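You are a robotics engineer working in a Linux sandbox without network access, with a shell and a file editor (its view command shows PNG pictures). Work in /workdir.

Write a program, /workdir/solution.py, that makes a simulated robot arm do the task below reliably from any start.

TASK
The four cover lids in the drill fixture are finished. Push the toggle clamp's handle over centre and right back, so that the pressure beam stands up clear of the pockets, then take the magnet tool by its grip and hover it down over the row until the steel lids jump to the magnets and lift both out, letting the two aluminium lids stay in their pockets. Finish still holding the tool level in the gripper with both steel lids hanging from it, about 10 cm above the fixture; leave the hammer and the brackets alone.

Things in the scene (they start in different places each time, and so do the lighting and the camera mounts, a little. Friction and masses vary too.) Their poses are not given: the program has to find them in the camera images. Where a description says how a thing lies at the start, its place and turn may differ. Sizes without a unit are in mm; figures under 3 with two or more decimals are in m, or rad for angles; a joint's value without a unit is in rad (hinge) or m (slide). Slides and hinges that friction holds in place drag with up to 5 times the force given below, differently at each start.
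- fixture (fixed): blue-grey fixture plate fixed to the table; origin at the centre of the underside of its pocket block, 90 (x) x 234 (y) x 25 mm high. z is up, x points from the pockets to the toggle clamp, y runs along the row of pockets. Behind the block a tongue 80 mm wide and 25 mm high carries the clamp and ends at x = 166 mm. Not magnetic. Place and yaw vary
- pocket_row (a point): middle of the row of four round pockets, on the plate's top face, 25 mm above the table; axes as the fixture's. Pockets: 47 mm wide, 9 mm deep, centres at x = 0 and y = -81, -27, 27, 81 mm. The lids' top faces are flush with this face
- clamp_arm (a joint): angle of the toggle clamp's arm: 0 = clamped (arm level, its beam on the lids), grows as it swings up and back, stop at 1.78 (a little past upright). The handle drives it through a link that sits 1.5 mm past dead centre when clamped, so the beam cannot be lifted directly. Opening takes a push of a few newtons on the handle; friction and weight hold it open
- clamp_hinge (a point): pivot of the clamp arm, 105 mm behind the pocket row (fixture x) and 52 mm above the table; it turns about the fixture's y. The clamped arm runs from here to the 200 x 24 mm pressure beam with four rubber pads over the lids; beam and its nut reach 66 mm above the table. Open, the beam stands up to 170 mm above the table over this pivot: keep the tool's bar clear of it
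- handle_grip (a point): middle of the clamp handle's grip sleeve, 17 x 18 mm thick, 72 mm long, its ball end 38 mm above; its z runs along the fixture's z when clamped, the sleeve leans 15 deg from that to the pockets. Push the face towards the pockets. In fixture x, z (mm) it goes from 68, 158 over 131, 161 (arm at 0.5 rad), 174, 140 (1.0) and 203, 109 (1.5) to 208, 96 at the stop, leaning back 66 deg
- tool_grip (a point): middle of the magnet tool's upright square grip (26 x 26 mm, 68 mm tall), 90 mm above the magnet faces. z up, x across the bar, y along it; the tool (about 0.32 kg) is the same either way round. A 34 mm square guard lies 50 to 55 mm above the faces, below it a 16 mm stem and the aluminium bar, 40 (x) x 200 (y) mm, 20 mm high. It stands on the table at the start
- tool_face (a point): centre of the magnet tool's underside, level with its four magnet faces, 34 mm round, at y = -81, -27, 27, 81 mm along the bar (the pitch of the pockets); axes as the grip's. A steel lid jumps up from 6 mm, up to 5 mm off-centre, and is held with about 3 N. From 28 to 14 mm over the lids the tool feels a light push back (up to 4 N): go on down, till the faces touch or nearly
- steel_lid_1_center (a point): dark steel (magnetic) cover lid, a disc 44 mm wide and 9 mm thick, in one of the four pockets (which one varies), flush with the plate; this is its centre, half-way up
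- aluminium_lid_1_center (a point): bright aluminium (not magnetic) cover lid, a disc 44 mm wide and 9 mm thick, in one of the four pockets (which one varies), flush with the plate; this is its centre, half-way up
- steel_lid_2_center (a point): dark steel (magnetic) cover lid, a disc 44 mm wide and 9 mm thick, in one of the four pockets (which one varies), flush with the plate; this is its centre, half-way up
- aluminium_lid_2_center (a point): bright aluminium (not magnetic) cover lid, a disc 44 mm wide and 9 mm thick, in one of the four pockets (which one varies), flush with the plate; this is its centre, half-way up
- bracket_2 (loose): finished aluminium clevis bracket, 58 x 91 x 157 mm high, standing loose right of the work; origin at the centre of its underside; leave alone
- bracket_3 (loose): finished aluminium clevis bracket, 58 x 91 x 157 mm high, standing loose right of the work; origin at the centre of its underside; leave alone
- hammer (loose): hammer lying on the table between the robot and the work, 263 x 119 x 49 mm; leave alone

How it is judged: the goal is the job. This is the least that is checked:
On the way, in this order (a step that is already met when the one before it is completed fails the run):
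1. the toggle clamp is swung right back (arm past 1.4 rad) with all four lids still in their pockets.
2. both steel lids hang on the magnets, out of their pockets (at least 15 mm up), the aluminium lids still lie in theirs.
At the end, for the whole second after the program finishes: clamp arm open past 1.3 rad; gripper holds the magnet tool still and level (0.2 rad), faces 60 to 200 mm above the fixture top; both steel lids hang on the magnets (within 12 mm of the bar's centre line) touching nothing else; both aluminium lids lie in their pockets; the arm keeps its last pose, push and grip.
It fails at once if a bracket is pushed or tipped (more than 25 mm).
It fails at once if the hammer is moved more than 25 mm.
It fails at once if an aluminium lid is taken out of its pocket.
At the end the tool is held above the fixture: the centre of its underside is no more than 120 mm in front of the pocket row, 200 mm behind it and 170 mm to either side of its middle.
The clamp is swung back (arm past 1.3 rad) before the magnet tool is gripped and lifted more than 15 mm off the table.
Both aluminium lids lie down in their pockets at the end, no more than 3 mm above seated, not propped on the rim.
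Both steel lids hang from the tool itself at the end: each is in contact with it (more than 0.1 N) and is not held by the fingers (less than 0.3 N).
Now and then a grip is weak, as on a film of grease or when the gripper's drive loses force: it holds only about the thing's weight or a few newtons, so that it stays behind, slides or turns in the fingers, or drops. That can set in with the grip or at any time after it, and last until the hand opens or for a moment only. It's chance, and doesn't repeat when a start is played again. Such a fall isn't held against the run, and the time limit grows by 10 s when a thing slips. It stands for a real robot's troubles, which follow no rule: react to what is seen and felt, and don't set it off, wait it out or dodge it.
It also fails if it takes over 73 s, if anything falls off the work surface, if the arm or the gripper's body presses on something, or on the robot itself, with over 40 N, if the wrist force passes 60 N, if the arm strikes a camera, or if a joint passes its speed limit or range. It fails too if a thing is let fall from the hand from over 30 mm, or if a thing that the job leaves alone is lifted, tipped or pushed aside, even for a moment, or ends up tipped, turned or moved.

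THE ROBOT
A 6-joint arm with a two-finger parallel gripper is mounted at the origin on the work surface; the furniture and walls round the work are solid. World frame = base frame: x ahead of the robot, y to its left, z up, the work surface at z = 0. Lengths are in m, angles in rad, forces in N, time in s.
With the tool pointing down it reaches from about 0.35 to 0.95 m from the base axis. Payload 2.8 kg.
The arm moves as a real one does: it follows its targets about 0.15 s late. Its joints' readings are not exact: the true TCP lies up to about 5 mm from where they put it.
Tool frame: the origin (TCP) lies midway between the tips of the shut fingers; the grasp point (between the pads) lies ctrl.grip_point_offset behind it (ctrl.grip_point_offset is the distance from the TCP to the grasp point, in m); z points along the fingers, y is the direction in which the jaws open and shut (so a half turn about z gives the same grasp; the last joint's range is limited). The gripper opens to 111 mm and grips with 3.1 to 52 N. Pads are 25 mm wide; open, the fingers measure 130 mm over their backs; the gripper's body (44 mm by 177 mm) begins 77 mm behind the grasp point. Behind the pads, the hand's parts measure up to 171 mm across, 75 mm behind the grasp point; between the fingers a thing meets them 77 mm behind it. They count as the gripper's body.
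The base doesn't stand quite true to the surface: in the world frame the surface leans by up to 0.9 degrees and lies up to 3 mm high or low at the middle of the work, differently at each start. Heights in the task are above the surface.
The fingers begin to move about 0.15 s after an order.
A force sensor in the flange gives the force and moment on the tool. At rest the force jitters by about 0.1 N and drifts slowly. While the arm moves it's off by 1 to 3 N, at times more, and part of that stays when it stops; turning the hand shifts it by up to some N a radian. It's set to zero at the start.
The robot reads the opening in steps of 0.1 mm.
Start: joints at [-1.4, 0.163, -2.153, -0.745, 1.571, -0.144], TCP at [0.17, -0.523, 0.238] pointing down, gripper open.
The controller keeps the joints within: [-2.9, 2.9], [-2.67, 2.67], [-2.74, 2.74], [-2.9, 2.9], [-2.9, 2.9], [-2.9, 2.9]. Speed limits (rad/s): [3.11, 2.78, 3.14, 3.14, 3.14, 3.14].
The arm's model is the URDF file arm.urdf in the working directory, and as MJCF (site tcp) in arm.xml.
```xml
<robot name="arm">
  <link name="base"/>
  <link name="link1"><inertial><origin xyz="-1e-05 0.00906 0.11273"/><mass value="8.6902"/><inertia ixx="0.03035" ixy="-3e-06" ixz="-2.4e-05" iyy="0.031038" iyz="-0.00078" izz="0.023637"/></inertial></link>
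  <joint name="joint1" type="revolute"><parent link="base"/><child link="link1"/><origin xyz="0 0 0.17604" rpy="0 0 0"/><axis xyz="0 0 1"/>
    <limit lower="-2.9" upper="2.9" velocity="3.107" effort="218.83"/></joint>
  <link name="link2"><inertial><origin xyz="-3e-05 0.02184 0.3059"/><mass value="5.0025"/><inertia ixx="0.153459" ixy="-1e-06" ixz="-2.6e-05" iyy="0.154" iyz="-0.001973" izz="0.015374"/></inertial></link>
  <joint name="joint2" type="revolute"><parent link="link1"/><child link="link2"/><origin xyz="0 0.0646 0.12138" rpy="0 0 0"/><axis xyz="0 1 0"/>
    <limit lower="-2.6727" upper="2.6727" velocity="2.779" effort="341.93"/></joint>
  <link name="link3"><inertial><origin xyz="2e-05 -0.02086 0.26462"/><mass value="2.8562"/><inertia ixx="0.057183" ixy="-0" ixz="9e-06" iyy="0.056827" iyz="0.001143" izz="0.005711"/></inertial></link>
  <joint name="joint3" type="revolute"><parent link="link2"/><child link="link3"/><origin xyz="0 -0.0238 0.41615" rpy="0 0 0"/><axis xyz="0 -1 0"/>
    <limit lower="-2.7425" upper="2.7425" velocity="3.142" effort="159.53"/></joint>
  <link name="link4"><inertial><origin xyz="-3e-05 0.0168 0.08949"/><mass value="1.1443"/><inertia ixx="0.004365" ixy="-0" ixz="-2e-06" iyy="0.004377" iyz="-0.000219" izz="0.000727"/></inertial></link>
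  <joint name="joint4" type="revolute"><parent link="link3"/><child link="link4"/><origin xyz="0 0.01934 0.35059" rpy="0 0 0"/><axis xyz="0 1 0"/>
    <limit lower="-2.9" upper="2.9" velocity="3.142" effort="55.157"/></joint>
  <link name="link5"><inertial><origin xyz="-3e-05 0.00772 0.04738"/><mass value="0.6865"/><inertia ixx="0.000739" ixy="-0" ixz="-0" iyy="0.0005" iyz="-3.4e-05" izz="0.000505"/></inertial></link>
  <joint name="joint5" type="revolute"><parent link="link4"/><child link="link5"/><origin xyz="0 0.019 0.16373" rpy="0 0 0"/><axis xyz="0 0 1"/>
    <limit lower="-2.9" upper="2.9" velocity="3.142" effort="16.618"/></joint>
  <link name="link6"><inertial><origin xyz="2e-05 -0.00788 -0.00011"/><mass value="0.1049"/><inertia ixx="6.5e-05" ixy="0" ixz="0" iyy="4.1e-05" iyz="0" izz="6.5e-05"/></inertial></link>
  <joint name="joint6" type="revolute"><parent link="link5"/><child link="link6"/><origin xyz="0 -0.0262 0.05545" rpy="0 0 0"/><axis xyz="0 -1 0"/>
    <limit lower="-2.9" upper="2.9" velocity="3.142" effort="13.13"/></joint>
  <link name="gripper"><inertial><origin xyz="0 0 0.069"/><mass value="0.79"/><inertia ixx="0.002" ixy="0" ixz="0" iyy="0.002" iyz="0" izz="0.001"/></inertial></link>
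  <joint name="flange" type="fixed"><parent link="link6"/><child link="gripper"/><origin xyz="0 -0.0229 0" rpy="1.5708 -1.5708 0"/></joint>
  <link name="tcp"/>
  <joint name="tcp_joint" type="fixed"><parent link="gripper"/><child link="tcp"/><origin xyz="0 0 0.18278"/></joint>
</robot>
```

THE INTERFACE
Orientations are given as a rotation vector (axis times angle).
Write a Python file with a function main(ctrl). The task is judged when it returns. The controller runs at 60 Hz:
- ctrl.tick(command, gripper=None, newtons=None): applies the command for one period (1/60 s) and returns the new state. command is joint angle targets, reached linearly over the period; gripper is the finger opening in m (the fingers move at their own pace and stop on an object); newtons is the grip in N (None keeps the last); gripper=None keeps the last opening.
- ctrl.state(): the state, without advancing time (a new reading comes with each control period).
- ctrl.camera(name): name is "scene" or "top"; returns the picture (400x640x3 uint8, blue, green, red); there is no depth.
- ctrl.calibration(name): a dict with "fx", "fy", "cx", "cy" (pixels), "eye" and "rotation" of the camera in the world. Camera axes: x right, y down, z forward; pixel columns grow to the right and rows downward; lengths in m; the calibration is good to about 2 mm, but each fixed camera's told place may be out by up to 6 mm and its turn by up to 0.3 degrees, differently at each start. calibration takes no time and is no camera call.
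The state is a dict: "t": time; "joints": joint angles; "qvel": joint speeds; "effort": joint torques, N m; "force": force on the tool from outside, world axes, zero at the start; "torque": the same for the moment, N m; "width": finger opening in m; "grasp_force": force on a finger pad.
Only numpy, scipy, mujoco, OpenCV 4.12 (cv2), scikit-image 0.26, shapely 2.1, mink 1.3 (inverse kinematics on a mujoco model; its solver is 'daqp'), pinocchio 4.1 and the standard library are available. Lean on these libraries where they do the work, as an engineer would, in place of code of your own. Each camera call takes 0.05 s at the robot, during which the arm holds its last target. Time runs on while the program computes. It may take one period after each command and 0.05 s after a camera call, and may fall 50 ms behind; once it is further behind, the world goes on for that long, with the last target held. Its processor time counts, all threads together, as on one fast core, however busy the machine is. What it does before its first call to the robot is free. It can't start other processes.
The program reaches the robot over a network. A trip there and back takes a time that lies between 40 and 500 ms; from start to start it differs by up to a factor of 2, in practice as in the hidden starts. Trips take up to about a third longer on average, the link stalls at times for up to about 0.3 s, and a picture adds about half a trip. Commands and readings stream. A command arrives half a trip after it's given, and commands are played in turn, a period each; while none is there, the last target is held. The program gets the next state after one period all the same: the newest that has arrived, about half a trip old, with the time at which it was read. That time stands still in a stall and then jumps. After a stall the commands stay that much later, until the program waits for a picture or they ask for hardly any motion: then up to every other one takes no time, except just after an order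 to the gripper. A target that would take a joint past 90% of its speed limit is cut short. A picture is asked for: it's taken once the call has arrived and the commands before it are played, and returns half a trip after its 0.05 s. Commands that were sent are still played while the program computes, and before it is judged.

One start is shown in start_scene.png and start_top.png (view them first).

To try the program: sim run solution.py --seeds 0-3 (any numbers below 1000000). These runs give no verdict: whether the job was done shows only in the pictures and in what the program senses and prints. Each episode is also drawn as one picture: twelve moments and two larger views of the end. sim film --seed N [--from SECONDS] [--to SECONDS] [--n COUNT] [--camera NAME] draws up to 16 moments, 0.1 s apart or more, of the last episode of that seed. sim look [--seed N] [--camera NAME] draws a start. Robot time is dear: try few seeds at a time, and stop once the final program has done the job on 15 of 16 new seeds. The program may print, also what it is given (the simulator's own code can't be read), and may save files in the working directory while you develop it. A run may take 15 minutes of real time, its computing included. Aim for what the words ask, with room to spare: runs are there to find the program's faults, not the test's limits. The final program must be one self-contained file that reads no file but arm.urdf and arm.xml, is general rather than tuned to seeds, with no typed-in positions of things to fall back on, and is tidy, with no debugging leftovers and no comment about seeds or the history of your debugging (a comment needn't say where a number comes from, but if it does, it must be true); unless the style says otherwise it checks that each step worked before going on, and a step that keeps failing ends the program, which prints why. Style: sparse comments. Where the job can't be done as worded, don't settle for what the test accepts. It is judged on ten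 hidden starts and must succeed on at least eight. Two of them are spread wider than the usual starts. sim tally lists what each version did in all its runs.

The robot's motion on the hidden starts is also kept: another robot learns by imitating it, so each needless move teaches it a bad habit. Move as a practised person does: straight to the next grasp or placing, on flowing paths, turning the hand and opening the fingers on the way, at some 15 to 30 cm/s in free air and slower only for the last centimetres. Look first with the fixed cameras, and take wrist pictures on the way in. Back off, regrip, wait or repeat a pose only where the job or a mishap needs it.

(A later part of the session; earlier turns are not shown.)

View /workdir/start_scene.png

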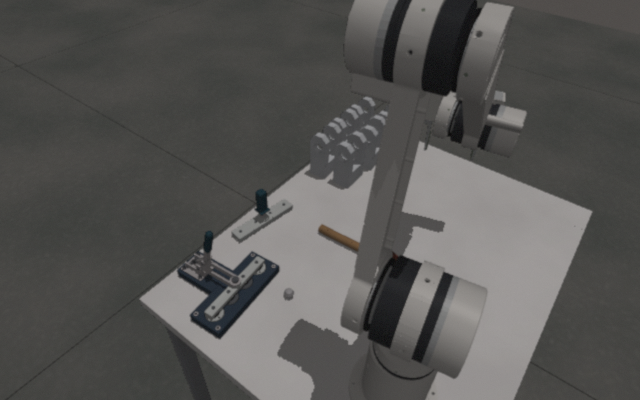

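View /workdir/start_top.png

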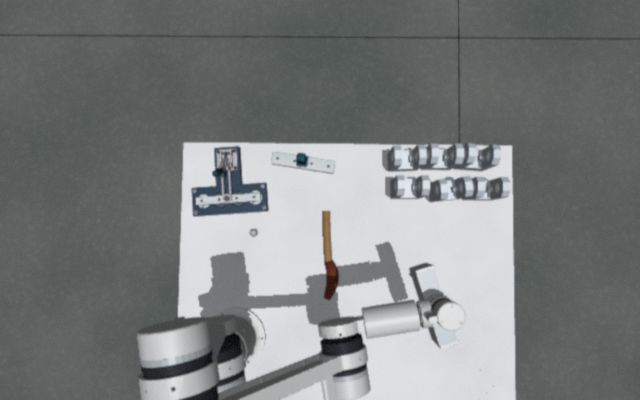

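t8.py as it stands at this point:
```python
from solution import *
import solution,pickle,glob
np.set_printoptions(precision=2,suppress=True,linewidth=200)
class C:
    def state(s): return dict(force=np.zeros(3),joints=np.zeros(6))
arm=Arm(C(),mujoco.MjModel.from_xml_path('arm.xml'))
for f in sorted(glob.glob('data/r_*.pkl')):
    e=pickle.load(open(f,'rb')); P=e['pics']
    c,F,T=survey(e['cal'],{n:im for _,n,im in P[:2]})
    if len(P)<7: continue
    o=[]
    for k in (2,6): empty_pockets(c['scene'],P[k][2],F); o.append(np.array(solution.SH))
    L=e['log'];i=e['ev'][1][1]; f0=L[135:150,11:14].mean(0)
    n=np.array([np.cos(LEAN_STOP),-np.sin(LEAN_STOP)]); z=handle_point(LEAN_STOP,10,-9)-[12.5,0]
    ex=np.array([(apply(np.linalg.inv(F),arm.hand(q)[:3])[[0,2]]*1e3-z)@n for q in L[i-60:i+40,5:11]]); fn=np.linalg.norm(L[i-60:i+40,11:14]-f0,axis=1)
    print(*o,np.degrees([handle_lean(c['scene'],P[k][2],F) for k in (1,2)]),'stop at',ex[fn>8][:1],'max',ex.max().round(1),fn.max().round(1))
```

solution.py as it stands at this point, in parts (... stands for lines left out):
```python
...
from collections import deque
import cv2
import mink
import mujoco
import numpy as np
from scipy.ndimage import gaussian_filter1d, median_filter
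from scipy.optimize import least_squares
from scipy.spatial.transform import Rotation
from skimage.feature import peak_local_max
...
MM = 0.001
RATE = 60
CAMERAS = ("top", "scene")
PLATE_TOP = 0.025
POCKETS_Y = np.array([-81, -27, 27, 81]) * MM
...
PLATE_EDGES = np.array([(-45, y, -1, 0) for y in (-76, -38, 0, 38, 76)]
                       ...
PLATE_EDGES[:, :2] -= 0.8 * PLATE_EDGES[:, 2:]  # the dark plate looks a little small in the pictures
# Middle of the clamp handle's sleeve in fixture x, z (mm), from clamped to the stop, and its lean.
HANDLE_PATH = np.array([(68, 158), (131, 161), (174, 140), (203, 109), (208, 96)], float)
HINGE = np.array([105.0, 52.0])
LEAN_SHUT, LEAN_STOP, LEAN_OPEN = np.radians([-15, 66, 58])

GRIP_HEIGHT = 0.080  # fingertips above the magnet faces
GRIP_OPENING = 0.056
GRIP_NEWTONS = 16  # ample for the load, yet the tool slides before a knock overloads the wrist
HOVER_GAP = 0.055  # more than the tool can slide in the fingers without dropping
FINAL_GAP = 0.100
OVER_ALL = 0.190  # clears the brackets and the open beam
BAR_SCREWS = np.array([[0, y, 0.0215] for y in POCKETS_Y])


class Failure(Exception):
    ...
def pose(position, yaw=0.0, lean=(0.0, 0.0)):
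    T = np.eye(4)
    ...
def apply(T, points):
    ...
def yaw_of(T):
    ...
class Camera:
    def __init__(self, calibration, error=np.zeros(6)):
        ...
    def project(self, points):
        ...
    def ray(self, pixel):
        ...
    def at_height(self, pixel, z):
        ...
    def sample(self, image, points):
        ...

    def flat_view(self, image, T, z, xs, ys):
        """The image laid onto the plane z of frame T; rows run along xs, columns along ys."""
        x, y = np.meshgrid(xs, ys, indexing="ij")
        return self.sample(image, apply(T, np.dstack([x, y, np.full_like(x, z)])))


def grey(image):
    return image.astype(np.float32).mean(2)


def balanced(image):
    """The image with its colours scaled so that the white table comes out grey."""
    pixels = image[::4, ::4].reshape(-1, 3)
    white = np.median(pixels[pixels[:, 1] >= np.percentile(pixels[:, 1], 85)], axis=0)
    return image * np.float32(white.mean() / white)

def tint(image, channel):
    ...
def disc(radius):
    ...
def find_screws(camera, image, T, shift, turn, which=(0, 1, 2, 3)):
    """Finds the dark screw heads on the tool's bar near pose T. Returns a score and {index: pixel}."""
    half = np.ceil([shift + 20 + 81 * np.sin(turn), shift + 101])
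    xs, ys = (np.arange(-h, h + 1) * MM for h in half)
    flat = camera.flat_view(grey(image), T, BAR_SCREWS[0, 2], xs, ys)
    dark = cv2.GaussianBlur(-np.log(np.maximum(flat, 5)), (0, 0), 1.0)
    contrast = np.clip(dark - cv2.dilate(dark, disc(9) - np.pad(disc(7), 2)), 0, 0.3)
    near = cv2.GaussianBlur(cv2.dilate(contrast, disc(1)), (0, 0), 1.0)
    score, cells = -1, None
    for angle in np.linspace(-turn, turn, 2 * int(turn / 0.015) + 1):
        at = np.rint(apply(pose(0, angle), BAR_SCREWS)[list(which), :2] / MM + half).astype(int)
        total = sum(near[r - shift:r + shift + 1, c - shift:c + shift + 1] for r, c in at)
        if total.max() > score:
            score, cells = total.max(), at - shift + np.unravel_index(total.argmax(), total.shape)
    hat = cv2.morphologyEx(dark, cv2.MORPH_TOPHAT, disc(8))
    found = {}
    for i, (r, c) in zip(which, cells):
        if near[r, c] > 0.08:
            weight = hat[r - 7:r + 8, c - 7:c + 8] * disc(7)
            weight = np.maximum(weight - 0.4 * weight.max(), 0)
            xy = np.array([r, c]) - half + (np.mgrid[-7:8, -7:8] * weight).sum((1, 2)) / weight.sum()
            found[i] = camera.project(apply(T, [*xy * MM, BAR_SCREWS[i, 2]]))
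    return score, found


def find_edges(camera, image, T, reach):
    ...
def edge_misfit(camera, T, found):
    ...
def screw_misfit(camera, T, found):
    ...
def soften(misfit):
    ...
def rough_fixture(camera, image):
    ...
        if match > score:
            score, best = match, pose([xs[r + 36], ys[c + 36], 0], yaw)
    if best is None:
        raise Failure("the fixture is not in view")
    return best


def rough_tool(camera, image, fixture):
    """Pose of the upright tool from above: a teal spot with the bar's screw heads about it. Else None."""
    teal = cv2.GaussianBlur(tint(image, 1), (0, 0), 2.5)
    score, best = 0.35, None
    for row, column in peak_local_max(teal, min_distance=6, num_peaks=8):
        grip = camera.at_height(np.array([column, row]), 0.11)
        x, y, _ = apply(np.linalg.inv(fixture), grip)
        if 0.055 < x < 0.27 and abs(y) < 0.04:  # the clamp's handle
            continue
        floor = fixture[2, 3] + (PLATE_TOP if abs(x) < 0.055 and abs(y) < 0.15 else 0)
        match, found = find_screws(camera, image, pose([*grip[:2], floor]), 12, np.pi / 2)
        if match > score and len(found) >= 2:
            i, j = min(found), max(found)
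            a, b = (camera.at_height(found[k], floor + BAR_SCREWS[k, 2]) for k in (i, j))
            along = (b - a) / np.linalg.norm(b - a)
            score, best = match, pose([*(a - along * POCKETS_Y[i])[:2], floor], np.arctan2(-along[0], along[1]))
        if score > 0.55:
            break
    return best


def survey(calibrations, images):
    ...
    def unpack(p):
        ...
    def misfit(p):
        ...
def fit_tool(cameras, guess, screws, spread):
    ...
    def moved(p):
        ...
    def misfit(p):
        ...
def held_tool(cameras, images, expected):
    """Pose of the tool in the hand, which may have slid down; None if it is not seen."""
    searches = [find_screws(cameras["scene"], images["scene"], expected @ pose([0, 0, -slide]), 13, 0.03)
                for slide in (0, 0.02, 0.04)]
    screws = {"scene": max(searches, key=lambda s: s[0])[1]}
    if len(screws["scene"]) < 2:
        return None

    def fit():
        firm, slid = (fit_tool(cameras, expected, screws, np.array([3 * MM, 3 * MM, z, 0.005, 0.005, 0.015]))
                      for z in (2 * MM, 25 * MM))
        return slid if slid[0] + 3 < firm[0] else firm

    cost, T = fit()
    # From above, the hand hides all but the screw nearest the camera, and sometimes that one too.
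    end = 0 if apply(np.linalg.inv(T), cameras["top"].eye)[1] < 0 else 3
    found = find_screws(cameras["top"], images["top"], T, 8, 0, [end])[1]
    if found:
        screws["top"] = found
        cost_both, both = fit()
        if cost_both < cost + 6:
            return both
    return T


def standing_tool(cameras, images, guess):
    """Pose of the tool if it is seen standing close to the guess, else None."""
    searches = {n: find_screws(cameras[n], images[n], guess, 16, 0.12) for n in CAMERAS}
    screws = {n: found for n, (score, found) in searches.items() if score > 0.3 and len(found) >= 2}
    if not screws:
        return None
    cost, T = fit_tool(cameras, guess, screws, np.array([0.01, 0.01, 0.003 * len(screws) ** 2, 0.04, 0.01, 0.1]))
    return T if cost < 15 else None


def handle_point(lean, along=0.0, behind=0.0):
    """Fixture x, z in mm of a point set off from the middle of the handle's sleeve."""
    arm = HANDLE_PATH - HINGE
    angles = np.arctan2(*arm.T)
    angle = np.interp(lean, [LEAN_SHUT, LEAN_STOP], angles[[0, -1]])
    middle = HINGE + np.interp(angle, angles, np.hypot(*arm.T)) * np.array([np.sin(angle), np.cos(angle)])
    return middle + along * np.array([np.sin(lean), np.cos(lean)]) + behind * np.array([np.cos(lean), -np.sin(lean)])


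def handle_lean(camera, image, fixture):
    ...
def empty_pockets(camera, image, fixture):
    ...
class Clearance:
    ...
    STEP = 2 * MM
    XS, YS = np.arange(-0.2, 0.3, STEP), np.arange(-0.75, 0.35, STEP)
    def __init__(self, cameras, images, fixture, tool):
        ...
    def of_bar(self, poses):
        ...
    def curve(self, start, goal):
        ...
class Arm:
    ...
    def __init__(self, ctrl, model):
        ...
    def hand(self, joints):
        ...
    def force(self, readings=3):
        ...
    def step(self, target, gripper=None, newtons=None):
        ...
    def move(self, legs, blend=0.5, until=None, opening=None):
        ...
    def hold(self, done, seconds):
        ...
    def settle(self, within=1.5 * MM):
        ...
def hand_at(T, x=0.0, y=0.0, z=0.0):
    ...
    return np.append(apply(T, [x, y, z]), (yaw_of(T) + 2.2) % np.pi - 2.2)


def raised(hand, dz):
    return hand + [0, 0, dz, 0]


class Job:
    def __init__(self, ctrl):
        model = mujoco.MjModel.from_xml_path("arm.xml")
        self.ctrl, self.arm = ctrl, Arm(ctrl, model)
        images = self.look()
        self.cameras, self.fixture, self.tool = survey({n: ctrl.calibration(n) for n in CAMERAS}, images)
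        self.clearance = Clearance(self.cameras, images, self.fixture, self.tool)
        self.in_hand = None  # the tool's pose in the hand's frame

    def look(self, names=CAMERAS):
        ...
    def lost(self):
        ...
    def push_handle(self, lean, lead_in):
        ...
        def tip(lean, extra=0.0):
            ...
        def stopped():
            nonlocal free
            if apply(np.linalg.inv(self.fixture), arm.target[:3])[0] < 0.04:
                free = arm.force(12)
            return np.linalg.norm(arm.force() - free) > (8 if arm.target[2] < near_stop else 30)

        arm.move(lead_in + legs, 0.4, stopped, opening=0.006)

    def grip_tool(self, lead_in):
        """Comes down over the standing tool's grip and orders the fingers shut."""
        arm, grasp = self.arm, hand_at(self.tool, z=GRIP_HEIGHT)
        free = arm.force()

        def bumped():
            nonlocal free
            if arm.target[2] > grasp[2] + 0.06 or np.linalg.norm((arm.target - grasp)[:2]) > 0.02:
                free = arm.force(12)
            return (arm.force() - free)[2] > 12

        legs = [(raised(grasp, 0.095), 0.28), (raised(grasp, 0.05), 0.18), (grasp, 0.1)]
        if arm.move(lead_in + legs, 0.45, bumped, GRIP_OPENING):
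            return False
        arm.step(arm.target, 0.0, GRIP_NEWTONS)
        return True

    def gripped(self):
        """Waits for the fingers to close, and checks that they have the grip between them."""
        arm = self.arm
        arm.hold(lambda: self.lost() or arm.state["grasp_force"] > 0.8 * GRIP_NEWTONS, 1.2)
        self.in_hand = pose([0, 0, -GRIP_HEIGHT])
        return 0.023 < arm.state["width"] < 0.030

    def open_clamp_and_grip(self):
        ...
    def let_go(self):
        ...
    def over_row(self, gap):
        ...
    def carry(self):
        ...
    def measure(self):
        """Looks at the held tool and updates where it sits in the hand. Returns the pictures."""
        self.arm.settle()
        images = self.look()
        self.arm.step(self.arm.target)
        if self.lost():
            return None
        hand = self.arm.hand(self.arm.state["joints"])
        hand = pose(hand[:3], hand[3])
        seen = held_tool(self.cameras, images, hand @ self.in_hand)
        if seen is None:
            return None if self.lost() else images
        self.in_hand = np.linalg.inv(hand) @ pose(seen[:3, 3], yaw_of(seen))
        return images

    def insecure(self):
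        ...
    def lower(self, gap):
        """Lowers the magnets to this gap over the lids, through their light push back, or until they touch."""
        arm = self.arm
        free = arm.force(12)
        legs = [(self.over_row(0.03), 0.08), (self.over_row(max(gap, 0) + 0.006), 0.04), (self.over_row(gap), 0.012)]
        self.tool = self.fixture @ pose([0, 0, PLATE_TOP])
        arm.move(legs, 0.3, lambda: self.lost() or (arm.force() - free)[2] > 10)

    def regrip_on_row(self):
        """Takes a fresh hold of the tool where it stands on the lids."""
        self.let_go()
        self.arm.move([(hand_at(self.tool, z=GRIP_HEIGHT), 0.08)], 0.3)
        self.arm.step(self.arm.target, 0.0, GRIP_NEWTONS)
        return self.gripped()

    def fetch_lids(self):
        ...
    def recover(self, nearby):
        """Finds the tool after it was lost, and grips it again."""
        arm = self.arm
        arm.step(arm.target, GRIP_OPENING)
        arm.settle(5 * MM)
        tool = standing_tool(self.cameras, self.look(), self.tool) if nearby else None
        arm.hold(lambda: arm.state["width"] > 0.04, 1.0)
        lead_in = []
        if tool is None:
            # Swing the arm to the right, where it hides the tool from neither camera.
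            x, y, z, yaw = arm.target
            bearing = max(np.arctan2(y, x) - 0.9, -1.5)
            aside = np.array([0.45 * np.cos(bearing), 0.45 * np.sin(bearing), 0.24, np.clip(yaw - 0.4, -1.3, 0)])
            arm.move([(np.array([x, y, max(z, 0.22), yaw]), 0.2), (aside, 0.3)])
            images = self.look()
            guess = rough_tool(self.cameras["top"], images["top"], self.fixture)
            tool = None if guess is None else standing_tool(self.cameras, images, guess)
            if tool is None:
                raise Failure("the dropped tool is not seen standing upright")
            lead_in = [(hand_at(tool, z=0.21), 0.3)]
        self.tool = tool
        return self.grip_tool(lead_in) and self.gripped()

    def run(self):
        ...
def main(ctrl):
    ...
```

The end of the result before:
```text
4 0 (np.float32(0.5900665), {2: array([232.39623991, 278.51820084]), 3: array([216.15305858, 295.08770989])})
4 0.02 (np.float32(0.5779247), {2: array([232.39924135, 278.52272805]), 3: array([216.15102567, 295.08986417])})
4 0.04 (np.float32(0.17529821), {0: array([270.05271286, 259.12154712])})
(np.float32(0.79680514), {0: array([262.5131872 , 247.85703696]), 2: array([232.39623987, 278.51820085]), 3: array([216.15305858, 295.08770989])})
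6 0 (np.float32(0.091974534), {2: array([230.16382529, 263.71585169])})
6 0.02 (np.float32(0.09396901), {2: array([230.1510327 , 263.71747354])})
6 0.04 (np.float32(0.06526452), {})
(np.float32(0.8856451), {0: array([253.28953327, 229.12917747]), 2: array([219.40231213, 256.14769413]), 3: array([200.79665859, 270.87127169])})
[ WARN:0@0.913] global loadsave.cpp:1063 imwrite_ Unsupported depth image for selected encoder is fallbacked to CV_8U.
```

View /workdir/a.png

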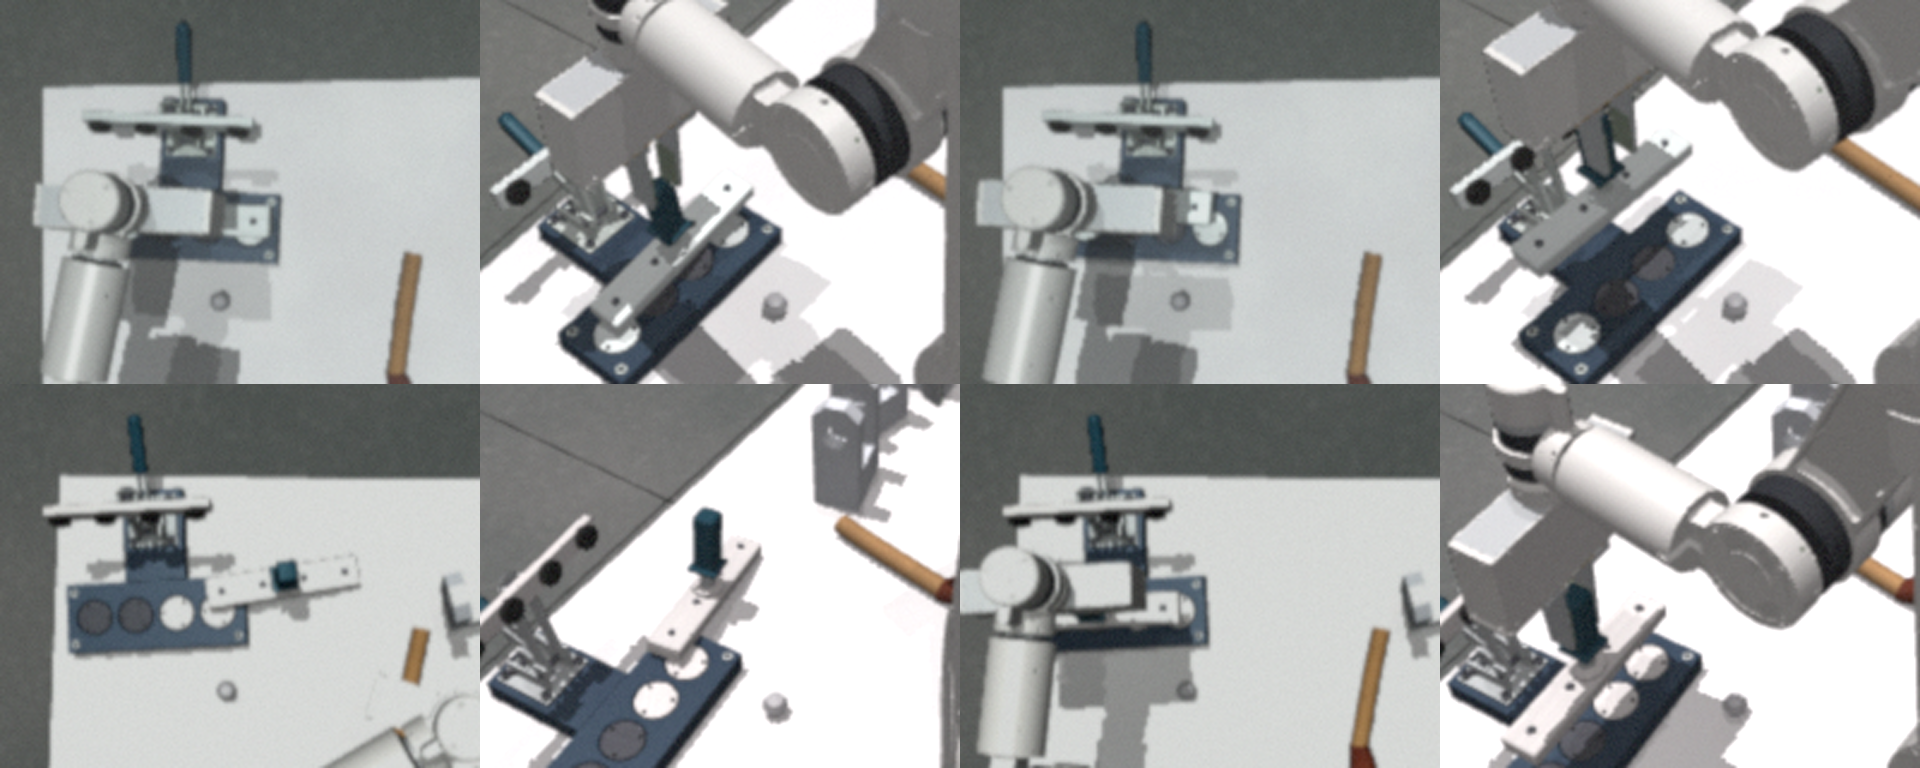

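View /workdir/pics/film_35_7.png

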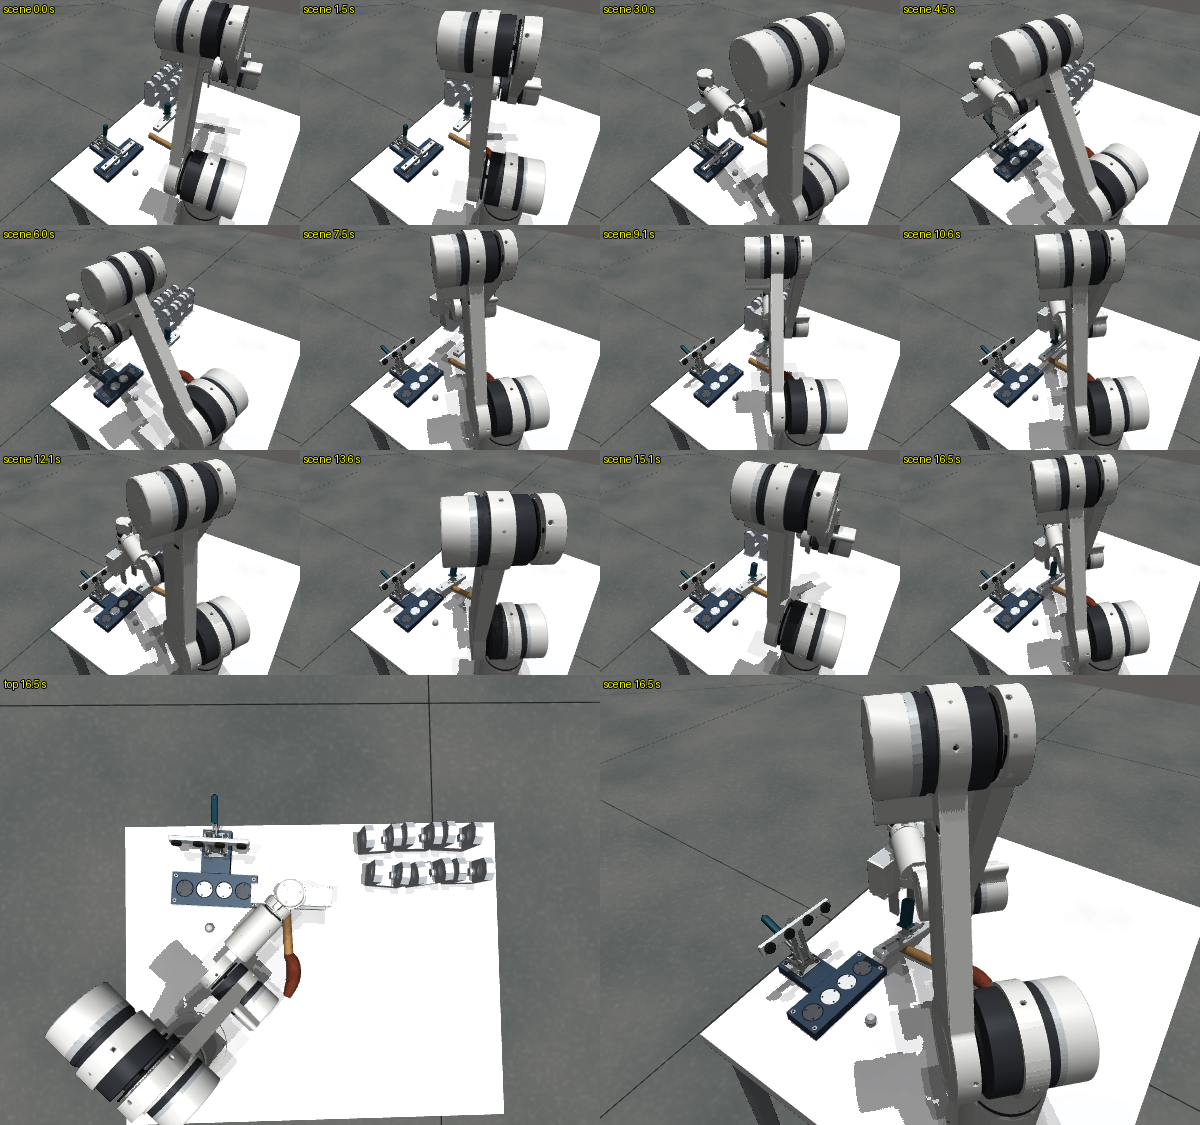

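```bash
cd /workdir; python - <<'E'
s=open('solution.py').read()
def rep(a,b):
    global s
    assert s.count(a)==1,a
    s=s.replace(a,b)
rep('''def grey(image):
    return image.astype(np.float32).mean(2)


''','')
rep("flat = camera.flat_view(grey(image), T, BAR_SCREWS[0, 2], xs, ys)","flat = camera.flat_view(image, T, BAR_SCREWS[0, 2], xs, ys).mean(2, dtype=np.float32)")
rep("def rough_tool(camera, image, fixture):","def rough_tool(camera, image, fixture, shift=12):")
rep("pose([*grip[:2], floor]), 12, np.pi / 2)","pose([*grip[:2], floor]), shift, np.pi / 2)")
rep('''    searches = [find_screws(cameras["scene"], images["scene"], expected @ pose([0, 0, -slide]), 13, 0.03)
                for slide in (0, 0.02, 0.04)]
    screws = {"scene": max(searches, key=lambda s: s[0])[1]}
''','''    close = find_screws(cameras["scene"], images["scene"], expected, 13, 0.03)
    wide = find_screws(cameras["scene"], images["scene"], expected @ pose([0, 0, -0.015]), 40, 0.2)
    screws = {"scene": (wide if wide[0] > close[0] + 0.12 else close)[1]}
''')
rep('''        firm, slid = (fit_tool(cameras, expected, screws, np.array([3 * MM, 3 * MM, z, 0.005, 0.005, 0.015]))
                      for z in (2 * MM, 25 * MM))
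        return slid if slid[0] + 3 < firm[0] else firm
''','''        firm = fit_tool(cameras, expected, screws, [0.003, 0.003, 0.002, 0.005, 0.005, 0.015])
        slid = fit_tool(cameras, expected, screws, [0.012, 0.004, 0.025, 0.03, 0.005, 0.06])
        return slid if slid[0] + 3.5 < firm[0] else firm
''')
rep("which may have slid down;","where it may have slid or turned;")
rep("np.array([0.01, 0.01, 0.003 * len(screws) ** 2, 0.04, 0.01, 0.1]))","[0.01, 0.01, 0.003 * len(screws) ** 2, 0.04, 0.01, 0.1])")
rep('''def handle_point(''','''def fallen_tool(cameras, images, fixture):
    """Pose of a dropped tool, which may be propped up on something; None if it is not seen upright."""
    flat = rough_tool(cameras["top"], images["top"], fixture, shift=30)
    if flat is None:
        return None
    middle = cameras["top"].project(apply(flat, BAR_SCREWS.mean(0)))
    guesses = [pose(cameras["top"].at_height(middle, z), yaw_of(flat)) @ pose(0, lean=(pitch, 0))
               @ pose(-BAR_SCREWS.mean(0)) for z in (0.025, 0.04, 0.055) for pitch in np.linspace(-0.36, 0.36, 19)]
    guess = max(guesses, key=lambda T: sum(find_screws(cameras[n], images[n], T, 10, 0)[0] for n in CAMERAS))
    T = standing_tool(cameras, images, guess)
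    if T is None:
        return None
    # The screws lie on one line, so the roll about it is taken from the teal grip.
    rolled = [T @ pose(BAR_SCREWS.mean(0), lean=(0, roll)) @ pose(-BAR_SCREWS.mean(0))
              for roll in np.linspace(-0.5, 0.5, 21)]
    axes = np.array([apply(R, [[0, 0, z] for z in np.linspace(0.07, 0.12, 6)]) for R in rolled])
    teal = sum(cameras[n].sample(cv2.GaussianBlur(tint(images[n], 1), (0, 0), 3), axes).sum(1) for n in CAMERAS)
    return rolled[teal.argmax()]


def handle_point(''')
rep('''    def grip_tool(self, lead_in):''','''    def grip_tool(self, lead_in, opening=GRIP_OPENING):''')
rep("arm, grasp = self.arm, hand_at(self.tool, z=GRIP_HEIGHT)","arm, grasp = self.arm, grasp_of(self.tool)")
rep("bumped, GRIP_OPENING)","bumped, opening)")
rep('''class Job:''','''def grasp_of(tool):
    return raised(hand_at(tool, z=GRIP_HEIGHT + 0.015), -0.015)


class Job:''')
rep('''arm.state["width"] < 0.030''','''arm.state["width"] < 0.040''')
rep('''        self.arm.move([(hand_at(self.tool, z=GRIP_HEIGHT), 0.08)], 0.3)
''','''        tool = standing_tool(self.cameras, self.look(), self.tool)
        if tool is None:
            return False
        self.arm.move([(grasp_of(tool), 0.08)], 0.3)
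''')
rep('''            images = self.look()
            guess = rough_tool(self.cameras["top"], images["top"], self.fixture)
            tool = None if guess is None else standing_tool(self.cameras, images, guess)
''','''            tool = fallen_tool(self.cameras, self.look(), self.fixture)
''')
rep("[(hand_at(tool, z=0.21), 0.3)]","[(raised(grasp_of(tool), 0.13), 0.3)]")
rep("return self.grip_tool(lead_in) and self.gripped()","return self.grip_tool(lead_in, WIDE_OPENING) and self.gripped()")
rep("        arm.step(arm.target, GRIP_OPENING)\n        arm.settle(5","        arm.step(arm.target, WIDE_OPENING)\n        arm.settle(5")
rep("GRIP_OPENING = 0.056\n","GRIP_OPENING = 0.056\nWIDE_OPENING = 0.080  # for a dropped tool\n")
rep("max(np.arctan2(y, x) - 0.9, -1.5)","np.clip(np.arctan2(y, x) - 0.9, -1.5, -1.0)")
rep("arm.move([(np.array([x, y, max(z, 0.22), yaw]), 0.2), (aside, 0.3)])","arm.move([(np.array([x, y, max(z, 0.22), yaw]), 0.2), (aside, 0.3)])\n            arm.settle(0.02)")
open('solution.py','w').write(s)
E
cat > t9.py <<'E'
from solution import *
import pickle,time,glob
np.set_printoptions(precision=3,suppress=True,linewidth=200)
def show(T): return None if T is None else (T[:3,3]*1e3,np.degrees(Rotation.from_matrix(T[:3,:3]).as_euler('ZXY')))
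for f in sorted(glob.glob('data/r_*.pkl')):
    e=pickle.load(open(f,'rb'));b=e['pics']
    c,F,T=survey(e['cal'],{n:im for _,n,im in b[:2]})
    for key,k in(('6928224987716',5),('6930015372607',5),('6507117440907',5)):
        if key in f: t=time.process_time();print(key,show(fallen_tool(c,{n:im for _,n,im in b[k:k+2]},F)),time.process_time()-t)
    if '7094935523477' in f:
        for k,h in((3,.08),(5,.125)): print('held',show(np.linalg.inv(F)@held_tool(c,{n:im for _,n,im in b[k:k+2]},F@pose([0,0,h]))))
    print('start',show(T),show(fallen_tool(c,{n:im for _,n,im in b[:2]},F)))
E
python t9.py
```

```text
start (array([ 482.444, -355.237,    2.753]), array([-22.43 ,  -0.241,  -0.051])) (array([ 483.429, -355.521,    2.855]), array([-22.327,   0.029,  -2.865]))
start (array([ 439.149, -343.188,   -0.171]), array([-14.472,   0.145,   0.189])) (array([ 439.36 , -343.249,   -0.411]), array([-14.429,   0.273,  -0.   ]))
start (array([ 545.015, -257.566,    0.062]), array([19.367, -0.254,  0.373])) (array([ 546.163, -257.131,   -0.001]), array([19.391, -0.112, -2.864]))
start (array([ 564.334, -330.359,    0.416]), array([ 1.161, -0.482,  0.337])) (array([ 564.416, -330.032,    0.415]), array([1.363, 0.293, 0.   ]))
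start (array([ 392.842, -416.357,   -1.508]), array([-3.006,  0.574, -0.024])) (array([ 393.579, -419.962,    3.594]), array([ -3.819, -11.852,  -2.994]))
start (array([ 493.274, -383.687,    0.367]), array([23.967,  0.156,  0.252])) (array([ 493.336, -383.463,   -0.228]), array([24.019,  0.773, -0.002]))
start (array([ 438.575, -361.334,   -0.24 ]), array([-30.82 ,  -0.126,  -0.028])) (array([ 439.628, -361.727,   -0.359]), array([-30.609,   0.486,  -2.865]))
6507117440907 (array([ 400.364, -400.454,    3.12 ]), array([19.784, -1.898, -0.002])) 0.2950353440000004
start (array([ 403.348, -406.749,    1.652]), array([20.484, -0.592,  0.124])) (array([ 402.916, -406.43 ,    3.506]), array([20.696, -0.019,  0.   ]))
start (array([ 482.444, -355.237,    2.753]), array([-22.43 ,  -0.241,  -0.051])) (array([ 483.429, -355.521,    2.855]), array([-22.327,   0.029,  -2.865]))
start (array([ 545.015, -257.566,    0.062]), array([19.367, -0.254,  0.373])) (array([ 546.163, -257.131,   -0.001]), array([19.391, -0.112, -2.864]))
start (array([ 392.842, -416.357,   -1.508]), array([-3.006,  0.574, -0.024])) (array([ 393.579, -419.962,    3.594]), array([ -3.819, -11.852,  -2.994]))
start (array([ 439.149, -343.188,   -0.171]), array([-14.472,   0.145,   0.189])) (array([ 439.36 , -343.249,   -0.411]), array([-14.429,   0.273,  -0.   ]))
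start (array([ 564.334, -330.359,    0.416]), array([ 1.161, -0.482,  0.337])) (array([ 564.416, -330.032,    0.415]), array([1.363, 0.293, 0.   ]))
start (array([ 403.348, -406.749,    1.652]), array([20.484, -0.592,  0.124])) (array([ 402.916, -406.43 ,    3.506]), array([20.696, -0.019,  0.   ]))
start (array([ 493.274, -383.687,    0.367]), array([23.967,  0.156,  0.252])) (array([ 493.336, -383.463,   -0.228]), array([24.019,  0.773, -0.002]))
6928224987716 (array([ 469.353, -116.299,   15.192]), array([10.811,  8.97 , -3.043])) 0.33766568000000063
start (array([ 545.015, -257.566,    0.062]), array([19.367, -0.254,  0.373])) (array([ 546.163, -257.131,   -0.001]), array([19.391, -0.112, -2.864]))
6930015372607 (array([ 461.081, -187.857,    2.851]), array([-10.209,   0.433,  -0.002])) 0.36855705299999997
start (array([ 482.444, -355.237,    2.753]), array([-22.43 ,  -0.241,  -0.051])) (array([ 483.429, -355.521,    2.855]), array([-22.327,   0.029,  -2.865]))
start (array([ 439.149, -343.188,   -0.171]), array([-14.472,   0.145,   0.189])) (array([ 439.36 , -343.249,   -0.411]), array([-14.429,   0.273,  -0.   ]))
start (array([ 403.348, -406.749,    1.652]), array([20.484, -0.592,  0.124])) (array([ 402.916, -406.43 ,    3.506]), array([20.696, -0.019,  0.   ]))
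held (array([-11.23 ,   1.021,  75.936]), array([ 2.577, -2.281,  0.098]))
held (array([ 19.184,   1.962, 130.297]), array([-1.305,  0.474,  0.015]))
start (array([ 493.274, -383.687,    0.367]), array([23.967,  0.156,  0.252])) (array([ 493.336, -383.463,   -0.228]), array([24.019,  0.773, -0.002]))
```

```bash
cd /workdir; python - <<'E'
s=open('solution.py').read()
def rep(a,b):
    global s
    assert s.count(a)==1,a
    s=s.replace(a,b)
rep('''    guess = max(guesses, key=lambda T: sum(find_screws(cameras[n], images[n], T, 10, 0)[0] for n in CAMERAS))
''','''    guess = max(guesses, key=lambda T: sum(find_screws(cameras[n], images[n], T, 10, 0)[0] for n in CAMERAS)
                - 0.4 * abs(T[2, 1]))
''')
rep('''        return -z - GRIP_HEIGHT > 0.007 or abs(x) > 0.012 or state["width"] > 0.029 \\
            or state["grasp_force"] < GRIP_NEWTONS / 2
''','''        return (-z - GRIP_HEIGHT > 0.007 or abs(x) > 0.009 or abs(yaw_of(self.in_hand)) > 0.04
                or state["width"] > 0.029 or state["grasp_force"] < GRIP_NEWTONS / 2)
''')
rep('''        legs = [(self.over_row(0.03), 0.08), (self.over_row(max(gap, 0) + 0.006), 0.04), (self.over_row(gap), 0.012)]
''','''        now = arm.target[2] - self.over_row(0)[2]
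        legs = [(self.over_row(min(g, now)), speed)
                for g, speed in ((0.03, 0.08), (max(gap, 0) + 0.006, 0.04), (gap, 0.012))]
''')
open('solution.py','w').write(s)
E
mk(){ (cat solution.py wrap.py fault.py; echo "CASES=$1") > run.py; }
mk "[('carry',0,75,25)]"; sim run run.py --seeds 7;  mk "[('carry',0,70,3)]"; sim run run.py --seeds 13;  mk "[('carry',0,100,25)]"; sim run run.py --seeds 15-16; mk "[('lower',0,125,3)]"; sim run run.py --seeds 17;  mk "[('lower',0,20,3)]"; sim run run.py --seeds 18
```

```text
seed 7: ran (25.0 s, 0.38 s of it while the program computed)
  peaks (forces smoothed over 0.04 s; joint_speed as a share of its limit): {'wrist_N': 24.71, 'joint_speed': 0.25}
  printed:
      case ('carry', 0, 75, 25)
      push end [203.5   0.  102.7] F [427.6 -64.6   2. ] T [ 392.8 -416.4   -1.5] [-3.8 -3. ]
    the tool is not in the hand; fetching it again
       recover True [ 390.4 -266.8   22.6]
      measure t=19.8 [ -1.4   1.8 -81. ] yaw -0.0 F [-3.9  2.  -3.7] w 26.0 g 16.0
      lower touched None pushback gap [32.8  4.2] peak 17.9
      measure t=23.6 [ -1.5   2.  -81.8] yaw 0.1 F [-4.   2.2 -4.9] w 26.0 g 16.0
    done: the tool is held over the fixture and both steel lids are out
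      data/r_1799227296834818516.pkl
seed 7 drawn, picture: /workdir/pics/film_39_7.png
1 run
seed 13: ran (24.33 s, 0.19 s of it while the program computed)
  peaks (forces smoothed over 0.04 s; joint_speed as a share of its limit): {'wrist_N': 31.11, 'joint_speed': 0.26}
  printed:
      case ('carry', 0, 70, 3)
      push end [204.4  -0.  100.6] F [424.1  -9.2   1. ] T [ 493.3 -383.7    0.4] [-3.5 24. ]
      measure t=12.9 [-10.9   0.9 -83.3] yaw 2.5 F [ 2.5 -6.8 -2.4] w 25.6 g 15.9
      lower touched None pushback gap [44.7 27.9] peak 33.4
       regrip_on_row True [424.2  -9.2  26. ]
      measure t=18.1 [  1.4   0.1 -79.3] yaw -0.1 F [ 2.4 -4.3 -4.1] w 26.0 g 16.0
    0 of the 2 steel lids came out
      lower touched None pushback gap [27.7  0.4] peak 14.5
      measure t=23.0 [  1.9   1.1 -77.7] yaw -0.1 F [ 2.3 -4.4 -5.7] w 26.0 g 16.0
    done: the tool is held over the fixture and both steel lids are out
      data/r_1799227352668454192.pkl
seed 13 drawn, picture: /workdir/pics/film_40_13.png
1 run
seed 15: ran (25.34 s, 0.44 s of it while the program computed)
  peaks (forces smoothed over 0.04 s; joint_speed as a share of its limit): {'wrist_N': 16.63, 'joint_speed': 0.3}
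  printed:
      case ('carry', 0, 100, 25)
      push end [205.1  -0.   99.1] F [419.8 -38.7   2. ] T [ 544.7 -404.4   -3.3] [-6.3 12.4]
    the tool is not in the hand; fetching it again
       recover True [ 446.2 -184.    19.6]
      measure t=20.3 [  3.4   0.5 -81.8] yaw 0.1 F [-4.2 -0.3 -3. ] w 26.0 g 16.0
      lower touched None pushback gap [28.3  2.5] peak 6.6
      measure t=24.0 [  2.8   0.8 -81.6] yaw -0.0 F [-3.9 -0.6 -4.8] w 26.0 g 16.0
    done: the tool is held over the fixture and both steel lids are out
      data/r_1799227411834336350.pkl
seed 16: ran (27.01 s, 0.41 s of it while the program computed)
  peaks (forces smoothed over 0.04 s; joint_speed as a share of its limit): {'wrist_N': 23.65, 'joint_speed': 0.31}
  printed:
      case ('carry', 0, 100, 25)
      push end [204.    0.  101.6] F [430.7  39.2  -1.5] T [ 358.5 -439.3   -0.3] [-2.  11.2]
    the tool is not in the hand; fetching it again
       recover True [ 396.6 -178.2    0.5]
      measure t=21.8 [ -1.2   0.1 -80.3] yaw 0.2 F [ 4.7  3.5 -4.7] w 26.0 g 16.0
      lower touched None pushback gap [28.2 12.9] peak 6.3
      measure t=25.6 [ -1.4   0.9 -79.9] yaw 0.3 F [ 4.8  3.7 -6.2] w 26.0 g 16.0
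    done: the tool is held over the fixture and both steel lids are out
      data/r_1799227408969937791.pkl
seed 15 drawn, picture: /workdir/pics/film_42_15.png
seed 16 drawn, picture: /workdir/pics/film_42_16.png
2 run
seed 17: ran (21.62 s, 0.26 s of it while the program computed)
  peaks (forces smoothed over 0.04 s; joint_speed as a share of its limit): {'wrist_N': 30.09, 'joint_speed': 0.25}
  printed:
      case ('lower', 0, 125, 3)
      push end [203.    0.  103.9] F [421.9 -47.5   1.7] T [ 483.6 -318.4    0.1] [-2.1 13.9]
      measure t=11.5 [ -0.1   2.7 -82.2] yaw -0.1 F [-2.4 -2.4 -4. ] w 26.0 g 15.9
      lower touched None pushback gap [28.1 12.3] peak 6.8
      measure t=15.1 [  0.7   3.8 -91.6] yaw 0.0 F [-2.6 -2.6 -5.7] w 26.0 g 15.9
    the tool is slipping in the fingers
      lower touched None pushback gap [11.  10.7] peak 27.1
       regrip_on_row True [422.  -47.6  26.7]
      measure t=20.3 [ -5.1   2.7 -80.6] yaw 0.1 F [-2.8 -2.7 -5.7] w 25.9 g 16.0
    done: the tool is held over the fixture and both steel lids are out
      data/r_1799227475363714820.pkl
seed 17 drawn, picture: /workdir/pics/film_43_17.png
1 run
seed 18: ran (17.4 s, 0.23 s of it while the program computed)
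  peaks (forces smoothed over 0.04 s; joint_speed as a share of its limit): {'wrist_N': 34.12, 'joint_speed': 0.25}
  printed:
      case ('lower', 0, 20, 3)
      push end [202.6   0.  104.7] F [430.6 -35.6   0.2] T [ 427.7 -465.4   -2.2] [ -5.8 -25.4]
      measure t=12.7 [  0.   0. -80.] yaw 0.0 F [ 0.6 -4.8 -4.3] w 26.0 g 15.9
      lower touched None pushback gap [43.9 15.4] peak 31.8
      measure t=16.0 [  0.   0. -80.] yaw 0.0 F [ 0.7 -4.4 -5.7] w 26.0 g 16.0
    done: the tool is held over the fixture and both steel lids are out
      data/r_1799227511540026775.pkl
seed 18 drawn, picture: /workdir/pics/film_44_18.png
1 run
```

```bash
cd /workdir; python -c "
import cv2,numpy as np,pickle
from solution import *
e=pickle.load(open('data/r_1799227511540026775.pkl','rb'));b=e['pics']
c,F,T=survey(e['cal'],{n:im for _,n,im in b[:2]})
V=[]
for k,h in((4,.08),(6,.115)):
  print(k,find_screws(c['scene'],b[k][2],F@pose([0,0,h]),13,.03),find_screws(c['top'],b[k-1][2],F@pose([0,0,h]),13,.03))
def f(p): return cv2.resize(p[2][100:260,160:360] if p[1]=='top' else p[2][170:330,160:360]*2.,None,fx=4,fy=4,interpolation=cv2.INTER_CUBIC)
cv2.imwrite('a.png',np.vstack([np.hstack([f(p) for p in b[3:5]]),np.hstack([f(p) for p in b[5:7]])]))"
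```

View /workdir/a.png

```text
4 (np.float32(0.114553355), {}) (np.float32(0.06696264), {})
6 (np.float32(0.0873164), {}) (np.float32(0.14198236), {2: array([236.2028952 , 195.76697134])})
[ WARN:0@0.851] global loadsave.cpp:1063 imwrite_ Unsupported depth image for selected encoder is fallbacked to CV_8U.
```

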